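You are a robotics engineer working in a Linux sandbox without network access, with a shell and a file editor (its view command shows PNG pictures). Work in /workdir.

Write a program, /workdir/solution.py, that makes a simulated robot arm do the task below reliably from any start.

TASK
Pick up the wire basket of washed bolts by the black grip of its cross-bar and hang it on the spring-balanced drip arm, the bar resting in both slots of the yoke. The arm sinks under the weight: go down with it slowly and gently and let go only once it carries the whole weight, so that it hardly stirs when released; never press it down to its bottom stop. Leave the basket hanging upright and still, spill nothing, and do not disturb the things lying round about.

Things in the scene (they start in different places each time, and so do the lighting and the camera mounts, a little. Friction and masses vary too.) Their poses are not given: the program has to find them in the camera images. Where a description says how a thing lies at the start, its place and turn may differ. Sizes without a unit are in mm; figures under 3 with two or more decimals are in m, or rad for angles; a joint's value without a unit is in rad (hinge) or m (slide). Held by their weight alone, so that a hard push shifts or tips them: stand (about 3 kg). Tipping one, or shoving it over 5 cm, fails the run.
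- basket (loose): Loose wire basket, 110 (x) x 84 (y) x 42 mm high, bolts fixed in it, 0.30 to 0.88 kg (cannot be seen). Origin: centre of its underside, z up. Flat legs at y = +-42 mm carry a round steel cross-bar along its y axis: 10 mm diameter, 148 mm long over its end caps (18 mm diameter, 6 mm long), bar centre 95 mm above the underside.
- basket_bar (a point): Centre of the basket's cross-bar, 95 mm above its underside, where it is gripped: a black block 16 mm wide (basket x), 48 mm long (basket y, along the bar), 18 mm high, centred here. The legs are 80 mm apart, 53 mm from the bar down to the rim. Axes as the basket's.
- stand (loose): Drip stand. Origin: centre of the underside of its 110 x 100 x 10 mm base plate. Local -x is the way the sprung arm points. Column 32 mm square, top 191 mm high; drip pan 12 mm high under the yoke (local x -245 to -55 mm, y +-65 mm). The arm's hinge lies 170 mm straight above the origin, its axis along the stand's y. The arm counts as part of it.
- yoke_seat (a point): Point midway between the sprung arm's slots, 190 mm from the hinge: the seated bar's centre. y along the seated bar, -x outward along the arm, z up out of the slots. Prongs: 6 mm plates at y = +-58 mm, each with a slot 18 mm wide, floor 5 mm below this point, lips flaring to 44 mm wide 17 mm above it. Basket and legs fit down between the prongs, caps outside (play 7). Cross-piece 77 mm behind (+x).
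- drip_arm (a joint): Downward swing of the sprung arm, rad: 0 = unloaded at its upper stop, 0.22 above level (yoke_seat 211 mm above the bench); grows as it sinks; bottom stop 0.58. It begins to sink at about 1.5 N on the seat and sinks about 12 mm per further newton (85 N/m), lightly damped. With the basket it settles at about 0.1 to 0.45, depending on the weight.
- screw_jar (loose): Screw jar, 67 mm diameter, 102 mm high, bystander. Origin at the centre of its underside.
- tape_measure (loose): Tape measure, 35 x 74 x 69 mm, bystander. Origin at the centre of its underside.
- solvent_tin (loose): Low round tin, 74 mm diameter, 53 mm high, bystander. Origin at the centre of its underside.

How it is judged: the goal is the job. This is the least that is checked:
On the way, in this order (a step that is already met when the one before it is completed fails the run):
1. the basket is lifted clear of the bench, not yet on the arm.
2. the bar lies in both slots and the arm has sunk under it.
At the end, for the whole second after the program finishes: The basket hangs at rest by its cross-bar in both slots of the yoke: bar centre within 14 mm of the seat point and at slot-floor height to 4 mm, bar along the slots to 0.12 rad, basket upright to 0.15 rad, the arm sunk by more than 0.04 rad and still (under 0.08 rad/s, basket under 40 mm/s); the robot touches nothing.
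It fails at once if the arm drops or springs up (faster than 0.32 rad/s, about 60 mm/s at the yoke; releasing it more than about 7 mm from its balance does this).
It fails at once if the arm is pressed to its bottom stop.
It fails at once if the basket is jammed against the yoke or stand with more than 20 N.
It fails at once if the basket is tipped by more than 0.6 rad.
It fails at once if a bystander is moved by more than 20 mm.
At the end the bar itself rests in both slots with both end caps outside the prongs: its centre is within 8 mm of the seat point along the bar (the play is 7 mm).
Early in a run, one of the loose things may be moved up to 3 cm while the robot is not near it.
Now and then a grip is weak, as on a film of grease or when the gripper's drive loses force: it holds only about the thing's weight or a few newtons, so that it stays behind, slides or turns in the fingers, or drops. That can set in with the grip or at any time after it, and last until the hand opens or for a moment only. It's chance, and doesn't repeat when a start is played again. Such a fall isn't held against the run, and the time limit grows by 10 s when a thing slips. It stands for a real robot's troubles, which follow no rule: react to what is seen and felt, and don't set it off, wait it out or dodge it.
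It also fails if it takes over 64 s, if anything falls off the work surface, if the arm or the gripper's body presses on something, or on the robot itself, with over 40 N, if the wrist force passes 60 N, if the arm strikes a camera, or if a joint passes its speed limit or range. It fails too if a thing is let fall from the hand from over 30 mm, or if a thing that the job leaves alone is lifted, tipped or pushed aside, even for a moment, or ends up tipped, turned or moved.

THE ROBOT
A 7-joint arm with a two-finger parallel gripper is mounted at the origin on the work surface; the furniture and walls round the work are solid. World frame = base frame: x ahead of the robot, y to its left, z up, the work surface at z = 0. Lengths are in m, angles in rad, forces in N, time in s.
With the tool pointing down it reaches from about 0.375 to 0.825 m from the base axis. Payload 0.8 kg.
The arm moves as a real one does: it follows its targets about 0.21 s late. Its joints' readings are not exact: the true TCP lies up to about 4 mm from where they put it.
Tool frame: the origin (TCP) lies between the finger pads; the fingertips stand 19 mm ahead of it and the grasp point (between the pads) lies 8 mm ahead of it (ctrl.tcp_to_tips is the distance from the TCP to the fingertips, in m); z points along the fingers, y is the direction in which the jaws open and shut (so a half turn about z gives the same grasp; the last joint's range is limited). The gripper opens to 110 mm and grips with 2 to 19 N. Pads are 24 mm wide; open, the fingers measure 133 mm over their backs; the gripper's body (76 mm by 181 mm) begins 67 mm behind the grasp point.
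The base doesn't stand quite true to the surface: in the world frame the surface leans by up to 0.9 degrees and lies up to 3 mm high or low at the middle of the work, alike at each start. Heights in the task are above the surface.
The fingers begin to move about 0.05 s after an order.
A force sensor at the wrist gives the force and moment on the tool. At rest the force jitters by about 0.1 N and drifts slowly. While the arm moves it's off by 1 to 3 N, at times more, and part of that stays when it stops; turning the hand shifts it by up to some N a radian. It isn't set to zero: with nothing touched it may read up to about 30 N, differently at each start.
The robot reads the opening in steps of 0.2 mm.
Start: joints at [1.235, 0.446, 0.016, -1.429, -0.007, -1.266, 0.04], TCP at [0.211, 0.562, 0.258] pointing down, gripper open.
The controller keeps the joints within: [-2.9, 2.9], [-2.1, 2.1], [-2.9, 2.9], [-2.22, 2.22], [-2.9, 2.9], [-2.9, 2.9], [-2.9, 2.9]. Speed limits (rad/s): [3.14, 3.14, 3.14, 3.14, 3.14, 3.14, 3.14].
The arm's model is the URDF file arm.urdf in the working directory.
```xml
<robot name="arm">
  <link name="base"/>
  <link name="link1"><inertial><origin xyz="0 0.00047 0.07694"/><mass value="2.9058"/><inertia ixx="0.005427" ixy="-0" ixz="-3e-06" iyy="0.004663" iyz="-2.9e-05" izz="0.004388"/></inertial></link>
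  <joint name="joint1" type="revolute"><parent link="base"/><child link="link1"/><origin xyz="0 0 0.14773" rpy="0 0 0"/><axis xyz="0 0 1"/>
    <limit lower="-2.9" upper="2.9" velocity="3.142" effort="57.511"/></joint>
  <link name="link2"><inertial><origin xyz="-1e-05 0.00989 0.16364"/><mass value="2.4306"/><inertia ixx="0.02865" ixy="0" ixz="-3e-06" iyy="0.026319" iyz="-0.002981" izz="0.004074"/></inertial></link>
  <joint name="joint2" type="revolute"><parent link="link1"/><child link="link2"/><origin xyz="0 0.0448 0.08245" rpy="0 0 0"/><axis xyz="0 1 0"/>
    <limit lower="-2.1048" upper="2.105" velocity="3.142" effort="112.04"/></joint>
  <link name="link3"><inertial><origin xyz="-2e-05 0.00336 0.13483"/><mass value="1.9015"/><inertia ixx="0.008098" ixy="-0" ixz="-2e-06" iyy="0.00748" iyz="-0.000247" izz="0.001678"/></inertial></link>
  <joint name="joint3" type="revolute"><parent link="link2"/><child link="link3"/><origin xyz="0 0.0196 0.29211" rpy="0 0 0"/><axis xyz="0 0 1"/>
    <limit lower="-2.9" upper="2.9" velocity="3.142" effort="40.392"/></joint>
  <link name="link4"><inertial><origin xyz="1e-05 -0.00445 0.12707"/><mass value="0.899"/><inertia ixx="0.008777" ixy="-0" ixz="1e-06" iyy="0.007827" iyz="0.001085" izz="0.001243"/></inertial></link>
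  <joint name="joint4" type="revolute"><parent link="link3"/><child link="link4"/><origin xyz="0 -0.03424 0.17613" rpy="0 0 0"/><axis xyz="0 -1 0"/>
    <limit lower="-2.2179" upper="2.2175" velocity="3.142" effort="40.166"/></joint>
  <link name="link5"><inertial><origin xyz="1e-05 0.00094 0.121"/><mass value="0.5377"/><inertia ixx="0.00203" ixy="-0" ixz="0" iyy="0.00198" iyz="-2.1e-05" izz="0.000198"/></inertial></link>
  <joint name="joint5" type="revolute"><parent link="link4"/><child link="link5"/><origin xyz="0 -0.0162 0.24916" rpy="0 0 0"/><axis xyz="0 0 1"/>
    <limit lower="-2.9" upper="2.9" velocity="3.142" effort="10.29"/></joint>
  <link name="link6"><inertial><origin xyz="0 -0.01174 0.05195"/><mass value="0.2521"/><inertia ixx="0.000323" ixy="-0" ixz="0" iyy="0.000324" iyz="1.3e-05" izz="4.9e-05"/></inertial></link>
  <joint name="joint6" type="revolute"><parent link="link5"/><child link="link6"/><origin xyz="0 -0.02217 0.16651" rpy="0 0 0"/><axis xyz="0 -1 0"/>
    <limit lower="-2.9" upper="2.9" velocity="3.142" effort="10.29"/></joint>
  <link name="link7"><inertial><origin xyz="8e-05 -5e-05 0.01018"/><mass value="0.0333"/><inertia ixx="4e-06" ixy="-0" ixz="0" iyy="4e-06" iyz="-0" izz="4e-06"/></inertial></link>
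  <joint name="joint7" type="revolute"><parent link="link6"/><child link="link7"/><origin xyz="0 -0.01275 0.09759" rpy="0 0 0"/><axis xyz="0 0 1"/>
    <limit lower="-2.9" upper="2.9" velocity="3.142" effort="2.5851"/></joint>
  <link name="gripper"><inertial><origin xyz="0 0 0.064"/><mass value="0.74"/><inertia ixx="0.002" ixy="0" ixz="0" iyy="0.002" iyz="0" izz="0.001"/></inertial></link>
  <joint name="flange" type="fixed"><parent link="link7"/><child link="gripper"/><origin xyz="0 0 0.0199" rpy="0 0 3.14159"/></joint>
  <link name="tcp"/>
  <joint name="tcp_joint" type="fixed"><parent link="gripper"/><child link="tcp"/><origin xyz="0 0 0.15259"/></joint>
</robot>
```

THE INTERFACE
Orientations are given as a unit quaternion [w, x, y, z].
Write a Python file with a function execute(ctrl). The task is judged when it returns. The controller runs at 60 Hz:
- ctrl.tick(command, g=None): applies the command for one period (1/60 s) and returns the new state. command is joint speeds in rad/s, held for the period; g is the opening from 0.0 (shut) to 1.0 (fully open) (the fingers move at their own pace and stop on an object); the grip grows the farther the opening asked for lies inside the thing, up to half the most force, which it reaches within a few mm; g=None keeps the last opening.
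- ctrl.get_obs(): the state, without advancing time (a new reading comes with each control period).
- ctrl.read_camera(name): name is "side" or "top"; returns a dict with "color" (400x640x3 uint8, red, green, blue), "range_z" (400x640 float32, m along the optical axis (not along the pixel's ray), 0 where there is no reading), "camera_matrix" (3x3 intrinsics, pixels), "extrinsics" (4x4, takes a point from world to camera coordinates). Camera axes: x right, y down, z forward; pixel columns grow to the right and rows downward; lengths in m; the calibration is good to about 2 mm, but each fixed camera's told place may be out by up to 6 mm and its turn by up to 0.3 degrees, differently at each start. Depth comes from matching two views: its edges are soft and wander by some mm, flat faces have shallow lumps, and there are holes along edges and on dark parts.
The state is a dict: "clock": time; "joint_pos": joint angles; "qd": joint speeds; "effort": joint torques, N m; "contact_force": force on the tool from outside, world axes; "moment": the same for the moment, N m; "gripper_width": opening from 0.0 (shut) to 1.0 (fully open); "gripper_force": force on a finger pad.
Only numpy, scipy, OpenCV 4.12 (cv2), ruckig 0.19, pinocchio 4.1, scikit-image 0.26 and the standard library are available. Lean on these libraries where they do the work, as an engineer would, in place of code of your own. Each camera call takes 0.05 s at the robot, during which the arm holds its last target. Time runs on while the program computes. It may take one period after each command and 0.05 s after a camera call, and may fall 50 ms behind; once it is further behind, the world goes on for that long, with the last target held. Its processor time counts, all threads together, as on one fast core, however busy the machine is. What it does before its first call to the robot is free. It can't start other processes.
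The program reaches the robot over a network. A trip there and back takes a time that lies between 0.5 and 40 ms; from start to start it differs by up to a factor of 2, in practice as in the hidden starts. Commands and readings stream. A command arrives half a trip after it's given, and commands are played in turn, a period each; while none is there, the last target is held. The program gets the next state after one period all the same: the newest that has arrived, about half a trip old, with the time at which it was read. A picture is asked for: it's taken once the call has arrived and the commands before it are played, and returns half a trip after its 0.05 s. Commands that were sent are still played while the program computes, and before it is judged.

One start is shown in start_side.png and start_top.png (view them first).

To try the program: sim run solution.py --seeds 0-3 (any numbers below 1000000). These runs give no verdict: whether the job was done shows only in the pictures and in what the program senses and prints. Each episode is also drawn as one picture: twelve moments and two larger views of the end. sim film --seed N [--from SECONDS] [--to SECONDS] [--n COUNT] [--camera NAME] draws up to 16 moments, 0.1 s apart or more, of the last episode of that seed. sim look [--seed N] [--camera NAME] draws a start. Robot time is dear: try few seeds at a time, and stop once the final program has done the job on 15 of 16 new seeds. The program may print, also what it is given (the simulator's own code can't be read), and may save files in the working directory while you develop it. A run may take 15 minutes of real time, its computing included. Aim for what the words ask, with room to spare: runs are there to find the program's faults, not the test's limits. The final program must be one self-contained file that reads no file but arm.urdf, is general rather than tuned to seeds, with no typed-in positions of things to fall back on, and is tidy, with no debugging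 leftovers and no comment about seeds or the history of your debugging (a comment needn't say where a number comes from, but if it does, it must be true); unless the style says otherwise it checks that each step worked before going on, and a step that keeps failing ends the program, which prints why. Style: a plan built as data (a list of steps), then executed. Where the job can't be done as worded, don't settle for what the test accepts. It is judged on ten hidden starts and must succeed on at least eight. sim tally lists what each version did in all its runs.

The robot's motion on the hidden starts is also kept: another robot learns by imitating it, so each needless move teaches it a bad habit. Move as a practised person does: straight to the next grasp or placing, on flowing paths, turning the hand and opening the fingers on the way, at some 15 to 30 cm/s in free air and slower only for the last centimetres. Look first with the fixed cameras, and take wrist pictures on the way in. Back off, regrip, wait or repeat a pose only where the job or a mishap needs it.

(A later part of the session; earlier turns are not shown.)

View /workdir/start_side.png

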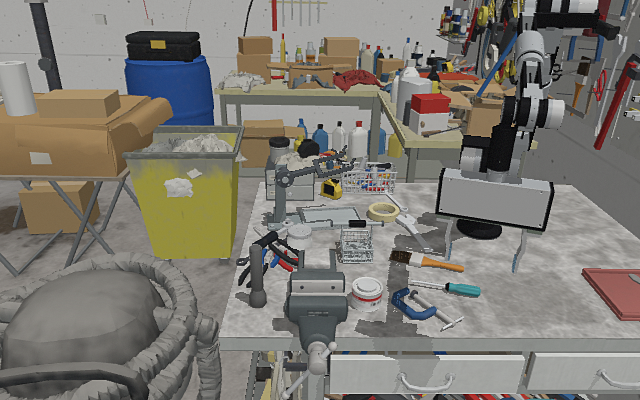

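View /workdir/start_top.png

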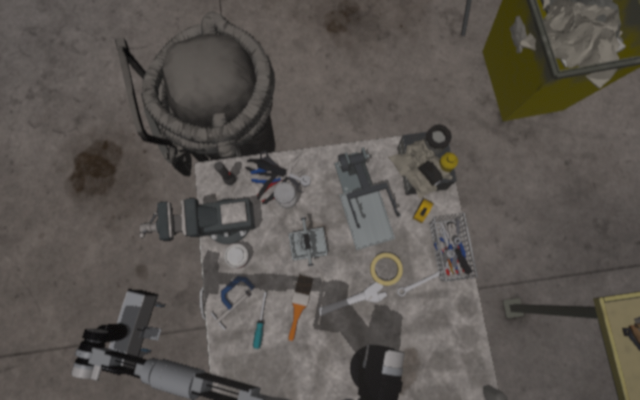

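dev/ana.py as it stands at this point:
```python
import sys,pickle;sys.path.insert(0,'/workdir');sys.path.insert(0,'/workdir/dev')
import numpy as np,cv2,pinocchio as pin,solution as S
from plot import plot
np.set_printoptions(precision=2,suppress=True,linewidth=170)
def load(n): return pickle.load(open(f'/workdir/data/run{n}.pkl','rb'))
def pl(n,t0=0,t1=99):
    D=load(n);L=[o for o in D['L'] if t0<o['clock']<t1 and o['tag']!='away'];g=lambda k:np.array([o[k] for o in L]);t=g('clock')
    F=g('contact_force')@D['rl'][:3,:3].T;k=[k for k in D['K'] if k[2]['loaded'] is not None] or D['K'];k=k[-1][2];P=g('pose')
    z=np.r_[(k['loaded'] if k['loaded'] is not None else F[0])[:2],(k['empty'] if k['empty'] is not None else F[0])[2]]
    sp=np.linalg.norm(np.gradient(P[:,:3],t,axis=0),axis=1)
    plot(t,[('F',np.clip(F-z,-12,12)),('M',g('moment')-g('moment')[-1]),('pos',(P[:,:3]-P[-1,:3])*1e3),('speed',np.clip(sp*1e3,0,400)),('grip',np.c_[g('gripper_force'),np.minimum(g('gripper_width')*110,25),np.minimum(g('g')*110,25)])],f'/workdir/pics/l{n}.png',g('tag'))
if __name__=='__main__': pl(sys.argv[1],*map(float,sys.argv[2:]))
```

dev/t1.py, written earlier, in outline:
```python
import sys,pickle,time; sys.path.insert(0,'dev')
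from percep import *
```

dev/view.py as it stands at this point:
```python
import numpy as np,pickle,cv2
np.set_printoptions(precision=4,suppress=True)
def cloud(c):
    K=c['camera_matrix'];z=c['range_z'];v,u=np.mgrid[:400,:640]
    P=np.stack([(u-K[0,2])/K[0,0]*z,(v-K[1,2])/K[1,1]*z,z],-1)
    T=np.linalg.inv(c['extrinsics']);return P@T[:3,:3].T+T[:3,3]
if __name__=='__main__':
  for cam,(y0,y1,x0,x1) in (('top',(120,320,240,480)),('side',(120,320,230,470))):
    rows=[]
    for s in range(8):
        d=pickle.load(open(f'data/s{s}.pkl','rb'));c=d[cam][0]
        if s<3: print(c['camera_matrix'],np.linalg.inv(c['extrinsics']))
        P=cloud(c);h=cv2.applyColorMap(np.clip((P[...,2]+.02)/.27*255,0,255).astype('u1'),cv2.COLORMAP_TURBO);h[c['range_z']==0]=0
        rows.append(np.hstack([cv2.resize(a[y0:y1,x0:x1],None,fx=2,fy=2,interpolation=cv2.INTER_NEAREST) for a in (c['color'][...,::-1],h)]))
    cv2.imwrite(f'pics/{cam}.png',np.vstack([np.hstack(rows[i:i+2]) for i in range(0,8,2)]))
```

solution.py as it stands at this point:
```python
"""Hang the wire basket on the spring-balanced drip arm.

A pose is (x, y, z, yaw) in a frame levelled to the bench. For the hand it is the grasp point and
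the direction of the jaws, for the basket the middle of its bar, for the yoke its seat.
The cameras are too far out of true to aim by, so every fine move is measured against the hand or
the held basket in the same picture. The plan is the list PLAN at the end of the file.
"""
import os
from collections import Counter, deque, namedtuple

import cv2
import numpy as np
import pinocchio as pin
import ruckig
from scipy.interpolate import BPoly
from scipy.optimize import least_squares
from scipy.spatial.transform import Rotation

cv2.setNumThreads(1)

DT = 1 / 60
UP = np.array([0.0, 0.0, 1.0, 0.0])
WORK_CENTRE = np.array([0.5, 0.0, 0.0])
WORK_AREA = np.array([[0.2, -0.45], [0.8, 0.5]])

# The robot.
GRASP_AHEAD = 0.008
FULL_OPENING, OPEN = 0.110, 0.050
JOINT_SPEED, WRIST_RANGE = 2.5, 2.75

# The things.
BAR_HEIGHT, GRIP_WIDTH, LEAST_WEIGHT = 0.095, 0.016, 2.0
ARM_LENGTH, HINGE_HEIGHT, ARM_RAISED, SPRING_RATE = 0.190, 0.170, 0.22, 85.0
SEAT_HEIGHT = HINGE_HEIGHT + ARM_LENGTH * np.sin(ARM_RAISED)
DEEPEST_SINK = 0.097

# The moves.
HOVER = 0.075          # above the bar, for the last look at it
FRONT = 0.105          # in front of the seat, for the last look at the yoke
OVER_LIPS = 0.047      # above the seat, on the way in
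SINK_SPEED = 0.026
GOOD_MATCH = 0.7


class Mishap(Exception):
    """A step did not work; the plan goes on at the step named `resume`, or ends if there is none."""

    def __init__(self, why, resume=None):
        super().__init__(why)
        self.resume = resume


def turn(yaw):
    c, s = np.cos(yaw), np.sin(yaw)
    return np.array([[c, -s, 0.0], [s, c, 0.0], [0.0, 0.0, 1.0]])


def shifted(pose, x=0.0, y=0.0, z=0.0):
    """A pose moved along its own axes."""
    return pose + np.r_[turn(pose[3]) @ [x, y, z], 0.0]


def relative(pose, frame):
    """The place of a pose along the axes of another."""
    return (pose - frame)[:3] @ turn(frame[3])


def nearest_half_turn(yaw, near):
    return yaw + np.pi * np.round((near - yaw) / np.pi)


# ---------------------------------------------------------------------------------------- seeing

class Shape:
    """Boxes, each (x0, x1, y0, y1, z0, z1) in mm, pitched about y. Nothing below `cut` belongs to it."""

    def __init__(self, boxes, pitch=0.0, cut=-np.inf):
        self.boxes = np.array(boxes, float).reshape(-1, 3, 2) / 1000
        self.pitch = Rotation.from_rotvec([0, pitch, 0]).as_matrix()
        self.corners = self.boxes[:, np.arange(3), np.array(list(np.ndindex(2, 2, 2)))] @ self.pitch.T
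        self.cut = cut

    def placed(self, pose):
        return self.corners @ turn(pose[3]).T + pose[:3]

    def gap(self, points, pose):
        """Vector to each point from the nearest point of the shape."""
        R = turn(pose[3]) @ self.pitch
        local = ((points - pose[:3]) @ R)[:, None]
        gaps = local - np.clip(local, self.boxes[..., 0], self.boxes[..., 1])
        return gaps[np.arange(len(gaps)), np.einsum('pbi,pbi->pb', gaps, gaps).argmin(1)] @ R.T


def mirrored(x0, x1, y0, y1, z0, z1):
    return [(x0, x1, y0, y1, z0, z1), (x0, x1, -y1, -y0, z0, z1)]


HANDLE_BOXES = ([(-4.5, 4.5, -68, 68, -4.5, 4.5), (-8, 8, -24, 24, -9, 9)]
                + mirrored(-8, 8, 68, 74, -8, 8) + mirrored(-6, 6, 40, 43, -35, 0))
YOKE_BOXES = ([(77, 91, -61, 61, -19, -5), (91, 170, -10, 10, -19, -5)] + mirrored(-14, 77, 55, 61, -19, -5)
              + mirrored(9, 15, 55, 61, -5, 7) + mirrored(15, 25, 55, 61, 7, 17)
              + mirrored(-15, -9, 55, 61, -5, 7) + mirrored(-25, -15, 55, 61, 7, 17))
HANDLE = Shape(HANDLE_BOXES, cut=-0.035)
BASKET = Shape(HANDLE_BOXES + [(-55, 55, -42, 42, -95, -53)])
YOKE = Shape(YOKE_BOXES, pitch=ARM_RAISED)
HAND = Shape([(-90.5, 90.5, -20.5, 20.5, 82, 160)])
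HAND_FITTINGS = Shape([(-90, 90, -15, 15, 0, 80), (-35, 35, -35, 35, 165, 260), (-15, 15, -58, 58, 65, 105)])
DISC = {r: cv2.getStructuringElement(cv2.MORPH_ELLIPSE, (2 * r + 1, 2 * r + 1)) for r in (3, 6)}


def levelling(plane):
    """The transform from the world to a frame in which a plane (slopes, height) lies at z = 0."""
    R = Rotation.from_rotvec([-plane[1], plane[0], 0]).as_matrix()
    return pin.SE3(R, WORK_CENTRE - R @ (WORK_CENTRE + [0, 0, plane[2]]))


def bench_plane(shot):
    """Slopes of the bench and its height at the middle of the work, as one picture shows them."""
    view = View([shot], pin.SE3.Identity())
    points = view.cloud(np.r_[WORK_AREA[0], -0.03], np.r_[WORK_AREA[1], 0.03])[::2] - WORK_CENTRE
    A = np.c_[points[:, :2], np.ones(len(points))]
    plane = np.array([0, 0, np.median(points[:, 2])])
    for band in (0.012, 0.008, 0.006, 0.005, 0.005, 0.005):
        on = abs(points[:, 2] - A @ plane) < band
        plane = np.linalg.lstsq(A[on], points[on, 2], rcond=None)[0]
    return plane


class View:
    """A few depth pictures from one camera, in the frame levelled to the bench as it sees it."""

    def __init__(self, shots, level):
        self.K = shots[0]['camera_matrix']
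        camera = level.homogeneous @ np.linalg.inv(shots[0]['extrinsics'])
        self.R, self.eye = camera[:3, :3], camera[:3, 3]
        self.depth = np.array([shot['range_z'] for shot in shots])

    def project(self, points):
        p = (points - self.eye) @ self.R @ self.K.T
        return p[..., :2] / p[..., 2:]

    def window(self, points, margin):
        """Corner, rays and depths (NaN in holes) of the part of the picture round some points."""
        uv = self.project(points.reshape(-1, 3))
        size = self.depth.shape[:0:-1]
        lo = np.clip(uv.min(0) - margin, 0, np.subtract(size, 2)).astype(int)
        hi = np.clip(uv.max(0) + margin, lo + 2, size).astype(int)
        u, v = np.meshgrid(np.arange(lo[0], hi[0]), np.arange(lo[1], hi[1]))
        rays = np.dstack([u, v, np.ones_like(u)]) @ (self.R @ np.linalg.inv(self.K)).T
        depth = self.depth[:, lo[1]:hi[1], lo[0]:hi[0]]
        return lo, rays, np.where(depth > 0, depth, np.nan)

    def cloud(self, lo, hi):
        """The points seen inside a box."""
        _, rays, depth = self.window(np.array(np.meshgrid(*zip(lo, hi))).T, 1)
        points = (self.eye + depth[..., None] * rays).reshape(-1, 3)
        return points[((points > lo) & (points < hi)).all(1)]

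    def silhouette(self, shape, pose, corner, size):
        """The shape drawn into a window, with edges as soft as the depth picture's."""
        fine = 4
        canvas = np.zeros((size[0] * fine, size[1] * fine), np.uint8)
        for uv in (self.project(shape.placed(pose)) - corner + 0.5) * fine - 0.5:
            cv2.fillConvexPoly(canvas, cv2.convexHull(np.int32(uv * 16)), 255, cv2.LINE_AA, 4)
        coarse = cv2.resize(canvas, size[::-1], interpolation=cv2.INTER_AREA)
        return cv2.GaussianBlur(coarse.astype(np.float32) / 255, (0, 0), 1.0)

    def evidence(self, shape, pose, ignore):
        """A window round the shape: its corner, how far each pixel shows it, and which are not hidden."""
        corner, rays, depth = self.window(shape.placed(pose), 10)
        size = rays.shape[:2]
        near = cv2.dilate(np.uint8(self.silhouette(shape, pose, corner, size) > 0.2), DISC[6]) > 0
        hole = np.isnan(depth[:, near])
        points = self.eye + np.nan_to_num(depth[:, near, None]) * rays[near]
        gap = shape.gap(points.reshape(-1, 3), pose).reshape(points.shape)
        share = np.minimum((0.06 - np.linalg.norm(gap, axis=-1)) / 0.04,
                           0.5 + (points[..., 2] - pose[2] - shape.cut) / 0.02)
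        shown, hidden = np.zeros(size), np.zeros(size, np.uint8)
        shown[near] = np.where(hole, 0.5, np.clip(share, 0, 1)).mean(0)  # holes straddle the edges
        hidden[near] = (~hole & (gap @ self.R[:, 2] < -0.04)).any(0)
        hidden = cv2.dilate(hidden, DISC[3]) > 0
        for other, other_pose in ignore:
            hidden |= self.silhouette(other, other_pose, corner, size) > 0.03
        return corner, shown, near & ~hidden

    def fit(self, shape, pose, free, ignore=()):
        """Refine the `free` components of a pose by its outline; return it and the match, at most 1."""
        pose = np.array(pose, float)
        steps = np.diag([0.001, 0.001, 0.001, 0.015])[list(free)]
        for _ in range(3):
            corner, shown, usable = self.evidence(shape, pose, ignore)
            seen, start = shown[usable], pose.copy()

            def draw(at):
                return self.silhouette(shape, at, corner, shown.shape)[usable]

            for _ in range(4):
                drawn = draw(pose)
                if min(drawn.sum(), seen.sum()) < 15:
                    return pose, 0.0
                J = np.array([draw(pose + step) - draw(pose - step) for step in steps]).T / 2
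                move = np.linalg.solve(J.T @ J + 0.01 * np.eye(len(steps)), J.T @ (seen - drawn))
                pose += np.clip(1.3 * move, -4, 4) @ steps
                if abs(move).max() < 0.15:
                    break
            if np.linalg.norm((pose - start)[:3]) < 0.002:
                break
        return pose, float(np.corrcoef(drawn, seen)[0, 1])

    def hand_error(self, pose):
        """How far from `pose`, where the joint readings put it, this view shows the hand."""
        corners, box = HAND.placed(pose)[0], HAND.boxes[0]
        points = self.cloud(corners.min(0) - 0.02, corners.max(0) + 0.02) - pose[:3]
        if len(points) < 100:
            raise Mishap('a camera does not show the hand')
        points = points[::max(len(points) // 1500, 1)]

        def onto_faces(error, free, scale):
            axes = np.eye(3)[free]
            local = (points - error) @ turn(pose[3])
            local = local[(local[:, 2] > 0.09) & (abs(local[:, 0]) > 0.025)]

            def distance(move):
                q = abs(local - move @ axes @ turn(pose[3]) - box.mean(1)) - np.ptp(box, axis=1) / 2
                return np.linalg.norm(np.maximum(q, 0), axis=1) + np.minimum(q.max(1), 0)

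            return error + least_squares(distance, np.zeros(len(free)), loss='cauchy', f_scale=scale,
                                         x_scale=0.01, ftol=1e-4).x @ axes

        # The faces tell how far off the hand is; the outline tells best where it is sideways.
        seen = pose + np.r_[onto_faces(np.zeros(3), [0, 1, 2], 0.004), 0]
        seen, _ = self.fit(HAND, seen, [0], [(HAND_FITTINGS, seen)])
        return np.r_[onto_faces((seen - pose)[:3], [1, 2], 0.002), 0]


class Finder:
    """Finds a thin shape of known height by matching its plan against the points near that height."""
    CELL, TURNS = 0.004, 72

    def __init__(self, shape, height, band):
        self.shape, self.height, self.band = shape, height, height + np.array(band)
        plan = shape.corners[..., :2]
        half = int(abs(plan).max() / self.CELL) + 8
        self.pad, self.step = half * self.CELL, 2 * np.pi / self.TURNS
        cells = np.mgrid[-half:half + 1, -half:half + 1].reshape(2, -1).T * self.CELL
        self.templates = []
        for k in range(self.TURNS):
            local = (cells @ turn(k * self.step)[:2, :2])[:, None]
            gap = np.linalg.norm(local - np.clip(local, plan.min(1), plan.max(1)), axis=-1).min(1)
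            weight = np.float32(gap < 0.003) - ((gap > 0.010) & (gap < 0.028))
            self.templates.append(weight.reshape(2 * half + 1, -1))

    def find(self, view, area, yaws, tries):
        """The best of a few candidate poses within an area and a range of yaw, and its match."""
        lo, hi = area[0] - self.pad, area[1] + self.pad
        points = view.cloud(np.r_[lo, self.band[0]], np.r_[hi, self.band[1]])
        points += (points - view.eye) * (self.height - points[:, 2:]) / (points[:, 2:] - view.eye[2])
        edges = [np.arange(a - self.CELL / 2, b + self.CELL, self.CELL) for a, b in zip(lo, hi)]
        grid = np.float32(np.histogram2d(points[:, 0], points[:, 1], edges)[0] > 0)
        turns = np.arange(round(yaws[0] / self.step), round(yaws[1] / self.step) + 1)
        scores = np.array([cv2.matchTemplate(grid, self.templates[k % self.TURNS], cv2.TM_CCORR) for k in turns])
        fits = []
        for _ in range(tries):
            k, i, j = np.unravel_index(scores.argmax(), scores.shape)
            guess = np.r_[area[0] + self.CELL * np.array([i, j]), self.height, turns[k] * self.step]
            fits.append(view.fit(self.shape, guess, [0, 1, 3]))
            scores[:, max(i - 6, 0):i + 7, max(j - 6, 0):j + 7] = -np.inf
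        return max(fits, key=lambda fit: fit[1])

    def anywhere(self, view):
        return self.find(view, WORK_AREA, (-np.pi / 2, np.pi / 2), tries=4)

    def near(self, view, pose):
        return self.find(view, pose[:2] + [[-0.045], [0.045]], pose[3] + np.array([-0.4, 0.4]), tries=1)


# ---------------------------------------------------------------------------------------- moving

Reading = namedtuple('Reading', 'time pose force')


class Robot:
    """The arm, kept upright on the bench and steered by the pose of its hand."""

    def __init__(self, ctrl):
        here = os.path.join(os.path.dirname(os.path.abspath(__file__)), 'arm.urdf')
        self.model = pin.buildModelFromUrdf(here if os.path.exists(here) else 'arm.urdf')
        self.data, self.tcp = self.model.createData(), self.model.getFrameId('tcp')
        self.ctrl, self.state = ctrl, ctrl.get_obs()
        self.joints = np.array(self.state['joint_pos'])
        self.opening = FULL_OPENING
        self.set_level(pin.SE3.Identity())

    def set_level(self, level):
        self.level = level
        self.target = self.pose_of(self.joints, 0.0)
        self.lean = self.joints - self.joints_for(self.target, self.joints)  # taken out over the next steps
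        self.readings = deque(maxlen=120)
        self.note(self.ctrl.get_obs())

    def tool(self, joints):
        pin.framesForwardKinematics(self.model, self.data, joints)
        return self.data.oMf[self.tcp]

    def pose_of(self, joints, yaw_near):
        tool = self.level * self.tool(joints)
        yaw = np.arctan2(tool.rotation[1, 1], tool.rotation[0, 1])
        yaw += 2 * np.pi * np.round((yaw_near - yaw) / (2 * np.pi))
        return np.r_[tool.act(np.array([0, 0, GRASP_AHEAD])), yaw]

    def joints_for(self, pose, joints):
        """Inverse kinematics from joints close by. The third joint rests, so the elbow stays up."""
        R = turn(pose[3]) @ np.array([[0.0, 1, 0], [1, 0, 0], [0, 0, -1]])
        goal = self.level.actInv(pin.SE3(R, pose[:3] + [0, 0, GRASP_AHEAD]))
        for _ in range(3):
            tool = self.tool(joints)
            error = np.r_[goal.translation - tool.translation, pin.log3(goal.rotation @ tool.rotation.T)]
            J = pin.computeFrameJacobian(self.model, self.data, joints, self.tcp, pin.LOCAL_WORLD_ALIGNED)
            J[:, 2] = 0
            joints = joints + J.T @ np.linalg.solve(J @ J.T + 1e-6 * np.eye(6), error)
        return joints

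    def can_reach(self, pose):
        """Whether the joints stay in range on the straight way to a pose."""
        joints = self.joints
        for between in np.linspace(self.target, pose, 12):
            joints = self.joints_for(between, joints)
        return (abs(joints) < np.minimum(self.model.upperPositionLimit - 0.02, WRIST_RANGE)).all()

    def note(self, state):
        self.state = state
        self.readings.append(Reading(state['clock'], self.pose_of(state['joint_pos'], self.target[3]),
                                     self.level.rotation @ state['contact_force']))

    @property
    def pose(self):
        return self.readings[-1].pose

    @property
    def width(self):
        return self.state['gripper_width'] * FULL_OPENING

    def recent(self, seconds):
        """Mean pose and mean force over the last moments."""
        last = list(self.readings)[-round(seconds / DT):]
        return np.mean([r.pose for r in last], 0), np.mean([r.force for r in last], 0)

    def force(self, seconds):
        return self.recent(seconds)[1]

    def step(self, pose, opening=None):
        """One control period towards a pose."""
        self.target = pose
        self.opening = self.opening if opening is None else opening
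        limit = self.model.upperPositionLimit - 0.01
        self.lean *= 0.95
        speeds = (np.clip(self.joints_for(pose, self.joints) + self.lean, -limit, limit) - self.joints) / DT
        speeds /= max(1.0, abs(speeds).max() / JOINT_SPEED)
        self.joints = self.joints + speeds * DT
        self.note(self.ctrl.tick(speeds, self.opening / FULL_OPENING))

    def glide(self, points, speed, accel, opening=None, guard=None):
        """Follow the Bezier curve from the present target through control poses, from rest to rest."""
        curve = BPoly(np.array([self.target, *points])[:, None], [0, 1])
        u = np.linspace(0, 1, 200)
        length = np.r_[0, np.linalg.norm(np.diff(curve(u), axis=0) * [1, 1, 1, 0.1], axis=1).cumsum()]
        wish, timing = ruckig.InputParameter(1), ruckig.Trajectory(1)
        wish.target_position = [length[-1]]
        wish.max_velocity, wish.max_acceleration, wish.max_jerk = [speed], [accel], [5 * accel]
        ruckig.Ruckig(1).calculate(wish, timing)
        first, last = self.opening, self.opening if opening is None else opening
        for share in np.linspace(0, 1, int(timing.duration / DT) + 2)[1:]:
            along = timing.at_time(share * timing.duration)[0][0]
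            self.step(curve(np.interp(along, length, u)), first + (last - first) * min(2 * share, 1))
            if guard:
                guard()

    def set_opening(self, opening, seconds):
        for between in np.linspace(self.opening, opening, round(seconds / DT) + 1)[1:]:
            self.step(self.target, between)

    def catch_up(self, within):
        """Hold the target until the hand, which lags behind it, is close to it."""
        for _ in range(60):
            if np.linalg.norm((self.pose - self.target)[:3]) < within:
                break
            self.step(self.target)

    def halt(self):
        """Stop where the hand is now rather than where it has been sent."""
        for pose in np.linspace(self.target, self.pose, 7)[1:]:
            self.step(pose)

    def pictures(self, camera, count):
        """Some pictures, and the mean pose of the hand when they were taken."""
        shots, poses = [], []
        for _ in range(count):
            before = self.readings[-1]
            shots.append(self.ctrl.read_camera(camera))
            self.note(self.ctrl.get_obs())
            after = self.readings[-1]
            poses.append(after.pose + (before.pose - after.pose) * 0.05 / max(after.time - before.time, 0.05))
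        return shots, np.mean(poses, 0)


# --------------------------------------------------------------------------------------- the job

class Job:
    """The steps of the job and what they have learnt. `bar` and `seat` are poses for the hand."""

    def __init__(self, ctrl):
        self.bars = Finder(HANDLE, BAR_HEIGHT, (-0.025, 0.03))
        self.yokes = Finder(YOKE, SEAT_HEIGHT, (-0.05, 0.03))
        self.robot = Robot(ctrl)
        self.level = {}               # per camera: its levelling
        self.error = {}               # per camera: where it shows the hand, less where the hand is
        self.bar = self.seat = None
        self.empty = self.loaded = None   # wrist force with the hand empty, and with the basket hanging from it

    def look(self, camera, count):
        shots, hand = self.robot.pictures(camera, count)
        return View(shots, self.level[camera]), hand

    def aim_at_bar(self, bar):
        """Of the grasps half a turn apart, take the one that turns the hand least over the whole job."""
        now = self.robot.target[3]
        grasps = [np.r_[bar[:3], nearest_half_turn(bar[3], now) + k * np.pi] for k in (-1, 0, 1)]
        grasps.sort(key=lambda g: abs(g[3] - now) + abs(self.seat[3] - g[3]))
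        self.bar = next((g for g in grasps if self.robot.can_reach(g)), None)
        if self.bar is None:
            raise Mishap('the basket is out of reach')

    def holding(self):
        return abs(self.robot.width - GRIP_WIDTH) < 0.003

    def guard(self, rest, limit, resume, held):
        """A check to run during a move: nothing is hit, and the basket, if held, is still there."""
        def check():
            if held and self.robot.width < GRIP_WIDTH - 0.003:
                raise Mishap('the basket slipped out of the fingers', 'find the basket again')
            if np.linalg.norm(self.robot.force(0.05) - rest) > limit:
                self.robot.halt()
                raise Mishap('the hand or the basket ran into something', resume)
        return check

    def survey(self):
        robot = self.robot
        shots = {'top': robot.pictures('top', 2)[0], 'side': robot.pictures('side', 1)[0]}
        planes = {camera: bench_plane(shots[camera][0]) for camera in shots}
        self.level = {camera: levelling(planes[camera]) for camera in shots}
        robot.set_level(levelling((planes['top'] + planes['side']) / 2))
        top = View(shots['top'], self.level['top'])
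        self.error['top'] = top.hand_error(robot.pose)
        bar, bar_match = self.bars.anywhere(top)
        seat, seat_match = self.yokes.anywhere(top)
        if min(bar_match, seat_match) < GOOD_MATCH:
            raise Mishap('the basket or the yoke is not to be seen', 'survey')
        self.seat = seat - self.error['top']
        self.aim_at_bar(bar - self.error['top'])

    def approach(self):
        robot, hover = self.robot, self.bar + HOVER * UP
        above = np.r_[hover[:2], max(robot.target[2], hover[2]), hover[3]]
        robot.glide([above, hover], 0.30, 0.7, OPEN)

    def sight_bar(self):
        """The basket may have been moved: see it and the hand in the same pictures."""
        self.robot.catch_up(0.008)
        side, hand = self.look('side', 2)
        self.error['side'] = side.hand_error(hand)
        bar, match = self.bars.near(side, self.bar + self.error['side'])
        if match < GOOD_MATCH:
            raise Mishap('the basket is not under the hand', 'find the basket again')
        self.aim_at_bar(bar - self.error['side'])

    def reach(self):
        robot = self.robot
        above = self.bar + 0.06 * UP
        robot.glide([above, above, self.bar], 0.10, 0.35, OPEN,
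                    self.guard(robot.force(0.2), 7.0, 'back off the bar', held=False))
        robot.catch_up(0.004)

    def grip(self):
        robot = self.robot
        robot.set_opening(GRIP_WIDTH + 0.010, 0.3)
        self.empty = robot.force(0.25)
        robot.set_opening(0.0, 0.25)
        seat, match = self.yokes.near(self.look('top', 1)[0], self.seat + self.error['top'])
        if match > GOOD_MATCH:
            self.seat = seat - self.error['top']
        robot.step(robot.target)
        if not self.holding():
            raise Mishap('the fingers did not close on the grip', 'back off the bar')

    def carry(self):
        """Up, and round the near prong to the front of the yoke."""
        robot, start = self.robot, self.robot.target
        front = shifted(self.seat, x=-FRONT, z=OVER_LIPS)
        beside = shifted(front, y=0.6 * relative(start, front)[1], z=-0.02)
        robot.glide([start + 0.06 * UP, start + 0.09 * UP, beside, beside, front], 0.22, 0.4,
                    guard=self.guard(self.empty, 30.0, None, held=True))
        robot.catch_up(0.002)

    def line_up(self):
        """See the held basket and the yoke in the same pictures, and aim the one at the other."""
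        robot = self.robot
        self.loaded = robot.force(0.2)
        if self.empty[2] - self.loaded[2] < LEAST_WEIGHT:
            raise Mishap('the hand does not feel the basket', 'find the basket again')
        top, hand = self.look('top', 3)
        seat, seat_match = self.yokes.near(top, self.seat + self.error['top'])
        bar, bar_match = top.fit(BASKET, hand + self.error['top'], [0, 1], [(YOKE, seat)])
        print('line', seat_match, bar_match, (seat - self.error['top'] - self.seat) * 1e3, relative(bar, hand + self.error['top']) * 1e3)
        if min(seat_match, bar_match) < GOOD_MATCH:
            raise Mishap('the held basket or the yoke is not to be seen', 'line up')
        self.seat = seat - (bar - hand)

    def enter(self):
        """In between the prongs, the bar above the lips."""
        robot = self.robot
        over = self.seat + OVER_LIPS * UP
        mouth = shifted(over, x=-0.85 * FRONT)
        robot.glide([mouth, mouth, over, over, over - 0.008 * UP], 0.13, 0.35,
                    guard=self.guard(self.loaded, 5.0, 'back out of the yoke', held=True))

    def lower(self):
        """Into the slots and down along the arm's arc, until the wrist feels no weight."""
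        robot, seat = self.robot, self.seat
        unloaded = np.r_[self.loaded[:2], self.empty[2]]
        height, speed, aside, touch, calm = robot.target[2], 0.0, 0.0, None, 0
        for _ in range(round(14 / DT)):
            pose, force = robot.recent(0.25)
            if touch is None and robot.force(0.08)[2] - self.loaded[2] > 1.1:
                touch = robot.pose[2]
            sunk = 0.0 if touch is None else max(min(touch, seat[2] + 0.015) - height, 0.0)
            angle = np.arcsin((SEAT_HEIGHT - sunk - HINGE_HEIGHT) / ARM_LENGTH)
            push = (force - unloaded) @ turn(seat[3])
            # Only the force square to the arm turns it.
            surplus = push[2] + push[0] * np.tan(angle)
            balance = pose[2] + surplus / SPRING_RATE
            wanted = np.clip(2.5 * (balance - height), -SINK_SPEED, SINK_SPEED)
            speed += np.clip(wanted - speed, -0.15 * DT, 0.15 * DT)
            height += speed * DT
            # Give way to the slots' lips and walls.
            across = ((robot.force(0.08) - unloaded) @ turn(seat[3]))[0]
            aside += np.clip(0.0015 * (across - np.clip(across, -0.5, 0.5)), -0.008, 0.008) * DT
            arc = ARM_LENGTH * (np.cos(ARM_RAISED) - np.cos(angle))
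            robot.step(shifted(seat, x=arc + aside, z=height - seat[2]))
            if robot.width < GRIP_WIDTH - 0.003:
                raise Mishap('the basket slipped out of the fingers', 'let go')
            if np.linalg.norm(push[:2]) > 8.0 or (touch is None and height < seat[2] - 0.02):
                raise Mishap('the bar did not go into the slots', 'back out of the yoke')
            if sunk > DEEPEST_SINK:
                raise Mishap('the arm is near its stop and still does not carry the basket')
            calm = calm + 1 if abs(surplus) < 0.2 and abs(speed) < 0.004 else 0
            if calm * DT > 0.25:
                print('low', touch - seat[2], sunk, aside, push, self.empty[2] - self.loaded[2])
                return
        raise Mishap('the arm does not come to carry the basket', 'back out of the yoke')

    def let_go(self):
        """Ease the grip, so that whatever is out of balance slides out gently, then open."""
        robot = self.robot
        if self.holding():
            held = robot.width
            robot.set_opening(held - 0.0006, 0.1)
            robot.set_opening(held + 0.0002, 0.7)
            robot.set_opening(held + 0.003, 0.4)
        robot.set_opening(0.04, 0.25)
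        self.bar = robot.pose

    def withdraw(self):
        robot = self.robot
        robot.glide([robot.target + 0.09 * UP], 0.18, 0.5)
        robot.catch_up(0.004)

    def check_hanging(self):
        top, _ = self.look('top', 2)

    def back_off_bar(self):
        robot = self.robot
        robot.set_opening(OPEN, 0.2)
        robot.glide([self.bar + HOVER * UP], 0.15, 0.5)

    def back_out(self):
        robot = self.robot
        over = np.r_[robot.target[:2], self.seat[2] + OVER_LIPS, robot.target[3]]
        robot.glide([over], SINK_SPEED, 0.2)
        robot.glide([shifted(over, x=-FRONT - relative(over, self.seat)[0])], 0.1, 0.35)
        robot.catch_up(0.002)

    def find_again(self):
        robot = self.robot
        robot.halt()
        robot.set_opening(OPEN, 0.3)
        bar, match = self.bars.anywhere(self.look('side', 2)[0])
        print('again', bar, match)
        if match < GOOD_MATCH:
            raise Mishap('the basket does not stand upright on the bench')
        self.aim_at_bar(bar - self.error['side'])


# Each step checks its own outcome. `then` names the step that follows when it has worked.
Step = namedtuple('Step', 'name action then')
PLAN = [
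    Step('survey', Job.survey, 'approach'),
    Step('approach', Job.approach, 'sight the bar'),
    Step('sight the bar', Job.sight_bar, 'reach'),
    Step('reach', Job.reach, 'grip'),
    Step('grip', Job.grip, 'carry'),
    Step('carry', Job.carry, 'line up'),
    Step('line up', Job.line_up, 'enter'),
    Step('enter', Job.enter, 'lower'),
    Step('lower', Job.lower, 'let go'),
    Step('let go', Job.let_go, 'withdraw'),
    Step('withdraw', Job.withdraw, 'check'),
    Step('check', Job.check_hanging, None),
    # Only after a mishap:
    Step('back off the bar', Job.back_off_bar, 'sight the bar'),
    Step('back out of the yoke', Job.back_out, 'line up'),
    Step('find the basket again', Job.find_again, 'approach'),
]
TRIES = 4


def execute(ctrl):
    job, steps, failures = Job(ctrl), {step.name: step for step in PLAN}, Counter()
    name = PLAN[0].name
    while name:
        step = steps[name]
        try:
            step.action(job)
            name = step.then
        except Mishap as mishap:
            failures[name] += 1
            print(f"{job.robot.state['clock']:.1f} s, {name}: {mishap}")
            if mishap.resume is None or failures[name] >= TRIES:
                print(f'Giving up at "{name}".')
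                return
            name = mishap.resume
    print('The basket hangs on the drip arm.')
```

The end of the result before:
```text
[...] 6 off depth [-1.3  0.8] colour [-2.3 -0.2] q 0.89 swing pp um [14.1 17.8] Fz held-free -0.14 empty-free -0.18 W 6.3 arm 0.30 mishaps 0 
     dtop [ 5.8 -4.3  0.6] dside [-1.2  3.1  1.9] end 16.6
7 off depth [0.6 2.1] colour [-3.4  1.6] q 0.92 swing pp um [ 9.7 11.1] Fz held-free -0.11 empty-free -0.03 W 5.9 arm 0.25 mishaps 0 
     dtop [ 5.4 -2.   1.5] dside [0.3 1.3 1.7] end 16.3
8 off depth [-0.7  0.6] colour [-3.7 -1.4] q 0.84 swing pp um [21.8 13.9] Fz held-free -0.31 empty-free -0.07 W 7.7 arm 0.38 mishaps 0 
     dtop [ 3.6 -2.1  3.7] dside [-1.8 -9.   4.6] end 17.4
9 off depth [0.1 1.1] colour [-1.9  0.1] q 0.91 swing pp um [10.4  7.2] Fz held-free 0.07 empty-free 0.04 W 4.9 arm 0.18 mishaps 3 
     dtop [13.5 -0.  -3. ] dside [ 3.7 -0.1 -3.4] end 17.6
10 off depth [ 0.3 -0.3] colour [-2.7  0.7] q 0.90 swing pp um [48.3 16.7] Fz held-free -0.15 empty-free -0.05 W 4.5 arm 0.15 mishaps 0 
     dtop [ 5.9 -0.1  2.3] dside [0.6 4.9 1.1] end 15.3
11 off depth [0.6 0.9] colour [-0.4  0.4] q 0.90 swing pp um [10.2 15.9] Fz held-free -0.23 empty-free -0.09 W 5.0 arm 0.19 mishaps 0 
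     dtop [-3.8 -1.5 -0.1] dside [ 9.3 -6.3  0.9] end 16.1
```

```bash
cd /workdir; cat > dev/s9.py <<'E'
from ana import *
from t1 import over
import view
D=load(9);lv=pin.SE3(D['level']['top']);sh=[i[2] for i in D['I'] if i[0]=='survey' and i[1]=='top']
FB=S.Finder(S.HANDLE,S.BAR_HEIGHT,(-.025,.03));FY=S.Finder(S.YOKE,S.SEAT_HEIGHT,(-.05,.03))
f=S.View.fit
def fit(*a,**k): r=f(*a,**k);print('    ',a[2],r);return r
S.View.fit=fit
for i in range(0,8,2):
    v=S.View(sh[i:i+2],lv);print(FB.anywhere(v),FY.anywhere(v))
c=sh[0];P=view.cloud(c);h=cv2.applyColorMap(np.clip((P[...,2]+.02)/.27*255,0,255).astype('u1'),cv2.COLORMAP_TURBO);h[c['range_z']==0]=0
cv2.imwrite('pics/a.png',np.hstack([cv2.resize(a[110:310,240:480],None,fx=4,fy=4,interpolation=0) for a in (c['color'][...,::-1],h)]))
E
python3 dev/s9.py
```

View /workdir/pics/a.png

```text
     [0.392  0.262  0.095  0.2618] (array([0.3904, 0.262 , 0.095 , 0.2775]), 0.9269469503643095)
     [ 0.636   0.19    0.095  -0.5236] (array([ 0.6359,  0.192 ,  0.095 , -0.4876]), 0.6430019387883481)
     [ 0.652   0.226   0.095  -0.5236] (array([ 0.6382,  0.1964,  0.095 , -0.4889]), 0.6870508051354124)
     [ 0.54   -0.318   0.095   0.3491] (array([ 0.5268, -0.2821,  0.095 ,  0.3353]), 0.6743265318344563)
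     [ 0.516  -0.154   0.2115 -1.2217] (array([ 0.5227, -0.1534,  0.2115, -1.2587]), 0.3422842487665194)
     [ 0.48   -0.31    0.2115  0.7854] (array([ 0.4887, -0.3021,  0.2115,  0.7838]), 0.25434954483911953)
     [ 0.532   0.07    0.2115 -0.7854] (array([ 0.5364,  0.0625,  0.2115, -0.7387]), 0.470217575291054)
     [ 0.488  -0.166   0.2115 -1.0472] (array([ 0.4956, -0.1666,  0.2115, -1.0649]), 0.2784816884786056)
(array([0.3904, 0.262 , 0.095 , 0.2775]), 0.9269469503643095) (array([ 0.5364,  0.0625,  0.2115, -0.7387]), 0.470217575291054)
     [0.392  0.262  0.095  0.2618] (array([0.3907, 0.2614, 0.095 , 0.2803]), 0.9344438920970557)
     [ 0.636   0.19    0.095  -0.5236] (array([ 0.6358,  0.19  ,  0.095 , -0.5212]), 0.6582245659377834)
     [ 0.656   0.226   0.095  -0.5236] (array([ 0.6422,  0.2016,  0.095 , -0.52  ]), 0.6783403967088523)
     [0.4    0.234  0.095  0.3491] (array([0.3905, 0.2615, 0.095 , 0.2805]), 0.9356804094336693)
     [ 0.504  -0.158   0.2115 -1.1345] (array([ 0.5124, -0.1566,  0.2115, -1.1859]), 0.3282514112913202)
     [ 0.476  -0.31    0.2115  0.7854] (array([ 0.4842, -0.3026,  0.2115,  0.7916]), 0.253236177504168)
     [ 0.536  -0.146   0.2115 -1.3963] (array([ 0.5348, -0.1509,  0.2115, -1.3695]), 0.3540439535301296)
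     [ 0.532   0.066   0.2115 -0.7854] (array([ 0.5354,  0.0609,  0.2115, -0.7348]), 0.4545907144693096)
(array([0.3905, 0.2615, 0.095 , 0.2805]), 0.9356804094336693) (array([ 0.5354,  0.0609,  0.2115, -0.7348]), 0.4545907144693096)
     [0.392  0.262  0.095  0.2618] (array([0.3904, 0.2625, 0.095 , 0.2797]), 0.9377171248222547)
     [ 0.636   0.19    0.095  -0.5236] (array([ 0.6355,  0.1886,  0.095 , -0.5168]), 0.6521604456038722)
     [ 0.656   0.226   0.095  -0.5236] (array([ 0.6453,  0.2063,  0.095 , -0.5152]), 0.6400581618045351)
     [ 0.688  -0.222   0.095   0.1745] (array([ 0.6916, -0.2402,  0.095 ,  0.2354]), 0.6974369904799934)
     [ 0.504  -0.158   0.2115 -1.1345] (array([ 0.5118, -0.1567,  0.2115, -1.1571]), 0.3234886970898775)
     [ 0.48   -0.31    0.2115  0.7854] (array([ 0.4894, -0.3016,  0.2115,  0.7883]), 0.25198542479493624)
     [ 0.532  -0.146   0.2115 -1.309 ] (array([ 0.5334, -0.1506,  0.2115, -1.3087]), 0.35851153020690046)
     [ 0.532   0.07    0.2115 -0.7854] (array([ 0.5364,  0.062 ,  0.2115, -0.7453]), 0.4674413769256231)
(array([0.3904, 0.2625, 0.095 , 0.2797]), 0.9377171248222547) (array([ 0.5364,  0.062 ,  0.2115, -0.7453]), 0.4674413769256231)
     [0.392  0.262  0.095  0.2618] (array([0.3903, 0.2617, 0.095 , 0.2606]), 0.9325748139906939)
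     [ 0.636   0.19    0.095  -0.5236] (array([ 0.6383,  0.1929,  0.095 , -0.5342]), 0.659763991089662)
     [ 0.656   0.222   0.095  -0.5236] (array([ 0.6438,  0.2026,  0.095 , -0.5393]), 0.641826076190072)
     [ 0.672  -0.21    0.095   0.6109] (array([ 0.6713, -0.2089,  0.095 ,  0.6267]), 0.5751477349450379)
     [ 0.504  -0.158   0.2115 -1.1345] (array([ 0.5112, -0.1556,  0.2115, -1.1348]), 0.32184034169783005)
     [ 0.476  -0.31    0.2115  0.7854] (array([ 0.4857, -0.3012,  0.2115,  0.8117]), 0.23219635477922615)
     [ 0.536  -0.146   0.2115 -1.3963] (array([ 0.5373, -0.1524,  0.2115, -1.3665]), 0.3474292625386663)
     [ 0.44   -0.046   0.2115  0.2618] (array([ 0.4456, -0.0447,  0.2115,  0.2116]), 0.8302749869284671)
(array([0.3903, 0.2617, 0.095 , 0.2606]), 0.9325748139906939) (array([ 0.4456, -0.0447,  0.2115,  0.2116]), 0.8302749869284671)
```

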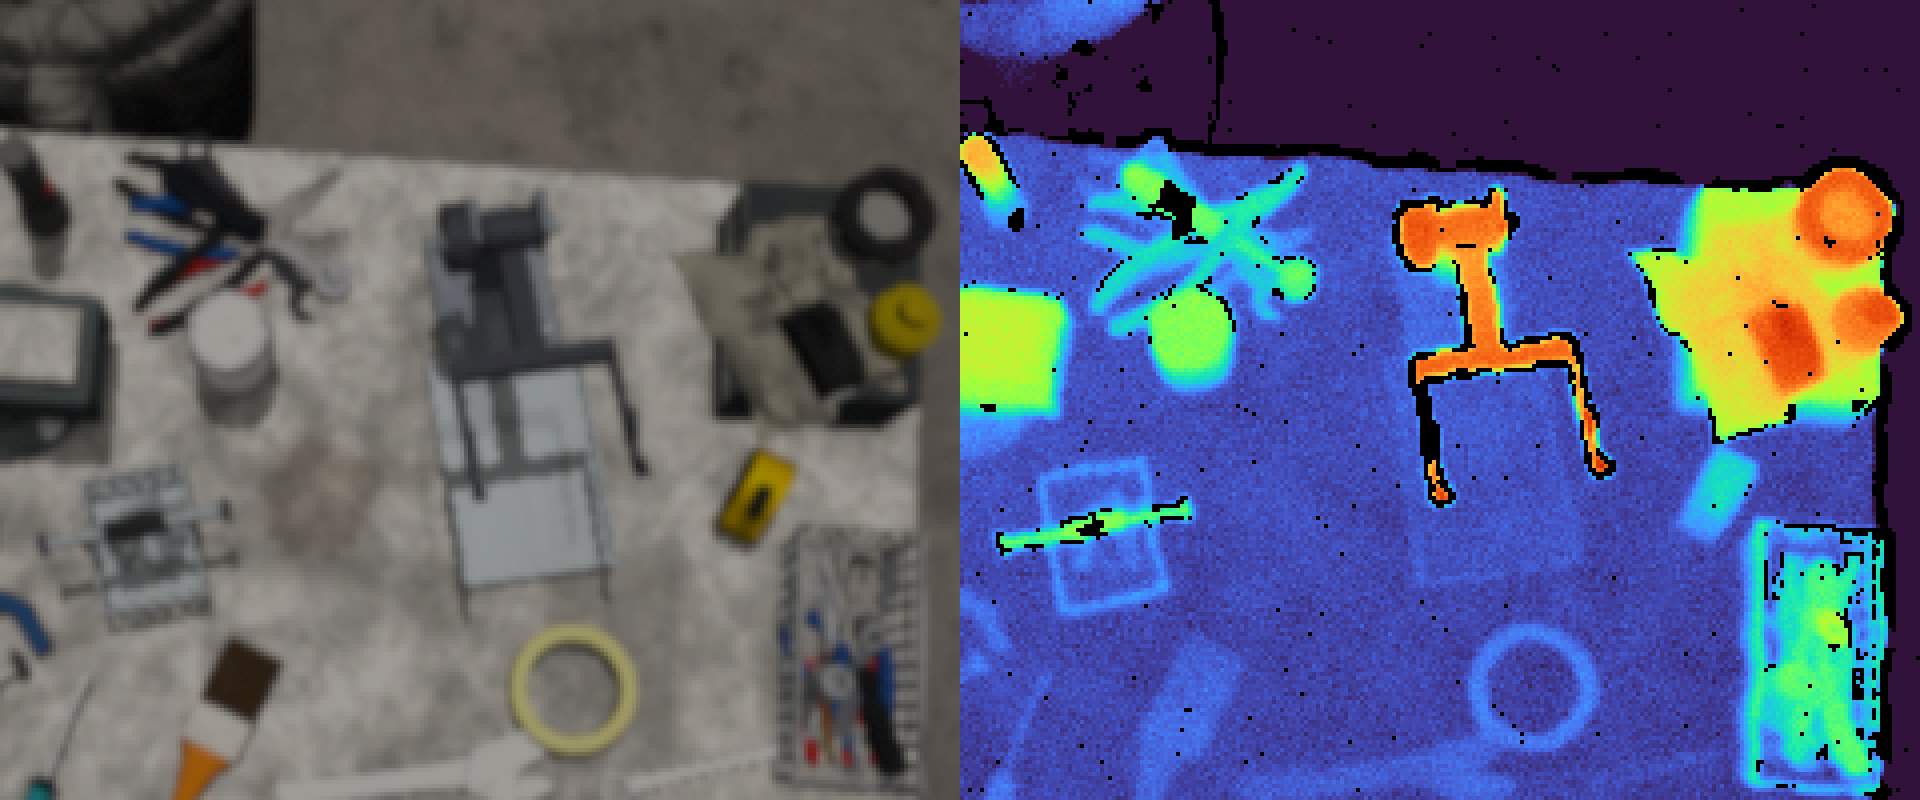

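```bash
cd /workdir; python3 - <<'E'
s=open('solution.py').read()
s=s.replace('''            weight = np.float32(gap < 0.003) - ((gap > 0.010) & (gap < 0.028))
            self.templates.append(weight.reshape(2 * half + 1, -1))
''','''            on, beside = gap < 0.002, (gap > 0.012) & (gap < 0.030)
            self.templates.append(np.float32(on / on.sum() - 2 * beside / beside.sum()).reshape(2 * half + 1, -1))
''')
s=s.replace("grid = np.float32(np.histogram2d(points[:, 0], points[:, 1], edges)[0] > 0)","grid = cv2.dilate(np.float32(np.histogram2d(points[:, 0], points[:, 1], edges)[0] > 0), None)")
open('solution.py','w').write(s)
E
cat > dev/marg.py <<'E'
from ana import *
FB=S.Finder(S.HANDLE,S.BAR_HEIGHT,(-.025,.03));FY=S.Finder(S.YOKE,S.SEAT_HEIGHT,(-.05,.03))
f=S.View.fit;R=[];mt=cv2.matchTemplate;SC=[]
def fit(*a,**k): r=f(*a,**k);R.append(r[1]);return r
def m(*a): r=mt(*a);SC.append(r);return r
S.View.fit=fit;cv2.matchTemplate=m
def t(F,v):
    R.clear();SC.clear();F.anywhere(v);A=np.max(SC,0);i,j=np.unravel_index(A.argmax(),A.shape);a=A.max();A[max(i-6,0):i+7,max(j-6,0):j+7]=-1
    return '%.2f/%.2f '%(a,A.max())+str(np.array(R))
for n in sys.argv[1:]:
    D=load(n);sh=lambda tag,c:[i[2] for i in D['I'] if i[0]==tag and i[1]==c][:2]
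    v=S.View(sh('survey','top'),pin.SE3(D['level']['top']));vs=S.View(sh('sight the bar','side'),pin.SE3(D['level']['side']))
    print(n,'bar',t(FB,v),'yoke',t(FY,v),'sidebar',t(FB,vs))
E
python3 dev/marg.py 0 1 2 3 4 5 6 7 8 9 10 11
```

```text
0 bar 1.00/0.71 [0.94 0.94 0.87 0.66] yoke 0.74/0.45 [0.83 0.44 0.28 0.22] sidebar 0.91/0.82 [0.89 0.8  0.8  0.77]
1 bar 1.00/0.77 [0.95 0.7  0.95 0.61] yoke 0.75/0.53 [0.85 0.38 0.26 0.43] sidebar 0.91/0.67 [0.91 0.69 0.65 0.54]
2 bar 0.94/0.74 [0.94 0.64 0.94 0.94] yoke 0.71/0.47 [0.84 0.48 0.26 0.42] sidebar 0.91/0.70 [0.87 0.69 0.76 0.73]
3 bar 0.98/0.75 [0.94 0.94 0.94 0.7 ] yoke 0.72/0.48 [0.84 0.27 0.44 0.25] sidebar 1.00/0.81 [0.9  0.47 0.52 0.9 ]
4 bar 0.99/0.74 [0.94 0.68 0.94 0.94] yoke 0.74/0.47 [0.84 0.26 0.46 0.42] sidebar 0.99/0.78 [0.93 0.79 0.79 0.76]
5 bar 0.95/0.72 [0.93 0.93 0.66 0.6 ] yoke 0.73/0.45 [0.82 0.23 0.34 0.44] sidebar 0.79/0.79 [0.78 0.58 0.9  0.8 ]
6 bar 0.94/0.74 [0.93 0.68 0.63 0.93] yoke 0.75/0.47 [0.84 0.26 0.45 0.33] sidebar 0.77/0.73 [0.91 0.77 0.67 0.75]
7 bar 1.00/0.76 [0.94 0.94 0.94 0.58] yoke 0.73/0.50 [0.83 0.47 0.25 0.47] sidebar 0.96/0.81 [0.92 0.92 0.92 0.74]
8 bar 0.99/0.71 [0.95 0.67 0.65 0.95] yoke 0.76/0.47 [0.85 0.24 0.41 0.45] sidebar 0.90/0.81 [0.94 0.75 0.72 0.73]
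9 bar 0.98/0.73 [0.93 0.68 0.93 0.93] yoke 0.71/0.48 [0.84 0.35 0.26 0.47] sidebar 0.97/0.78 [0.91 0.73 0.72 0.91]
10 bar 0.96/0.78 [0.93 0.69 0.67 0.93] yoke 0.70/0.47 [0.83 0.39 0.25 0.46] sidebar 0.91/0.80 [0.88 0.72 0.5  0.65]
11 bar 1.00/0.72 [0.94 0.94 0.94 0.65] yoke 0.73/0.44 [0.84 0.22 0.48 0.49] sidebar 0.83/0.74 [0.73 0.76 0.61 0.84]
```

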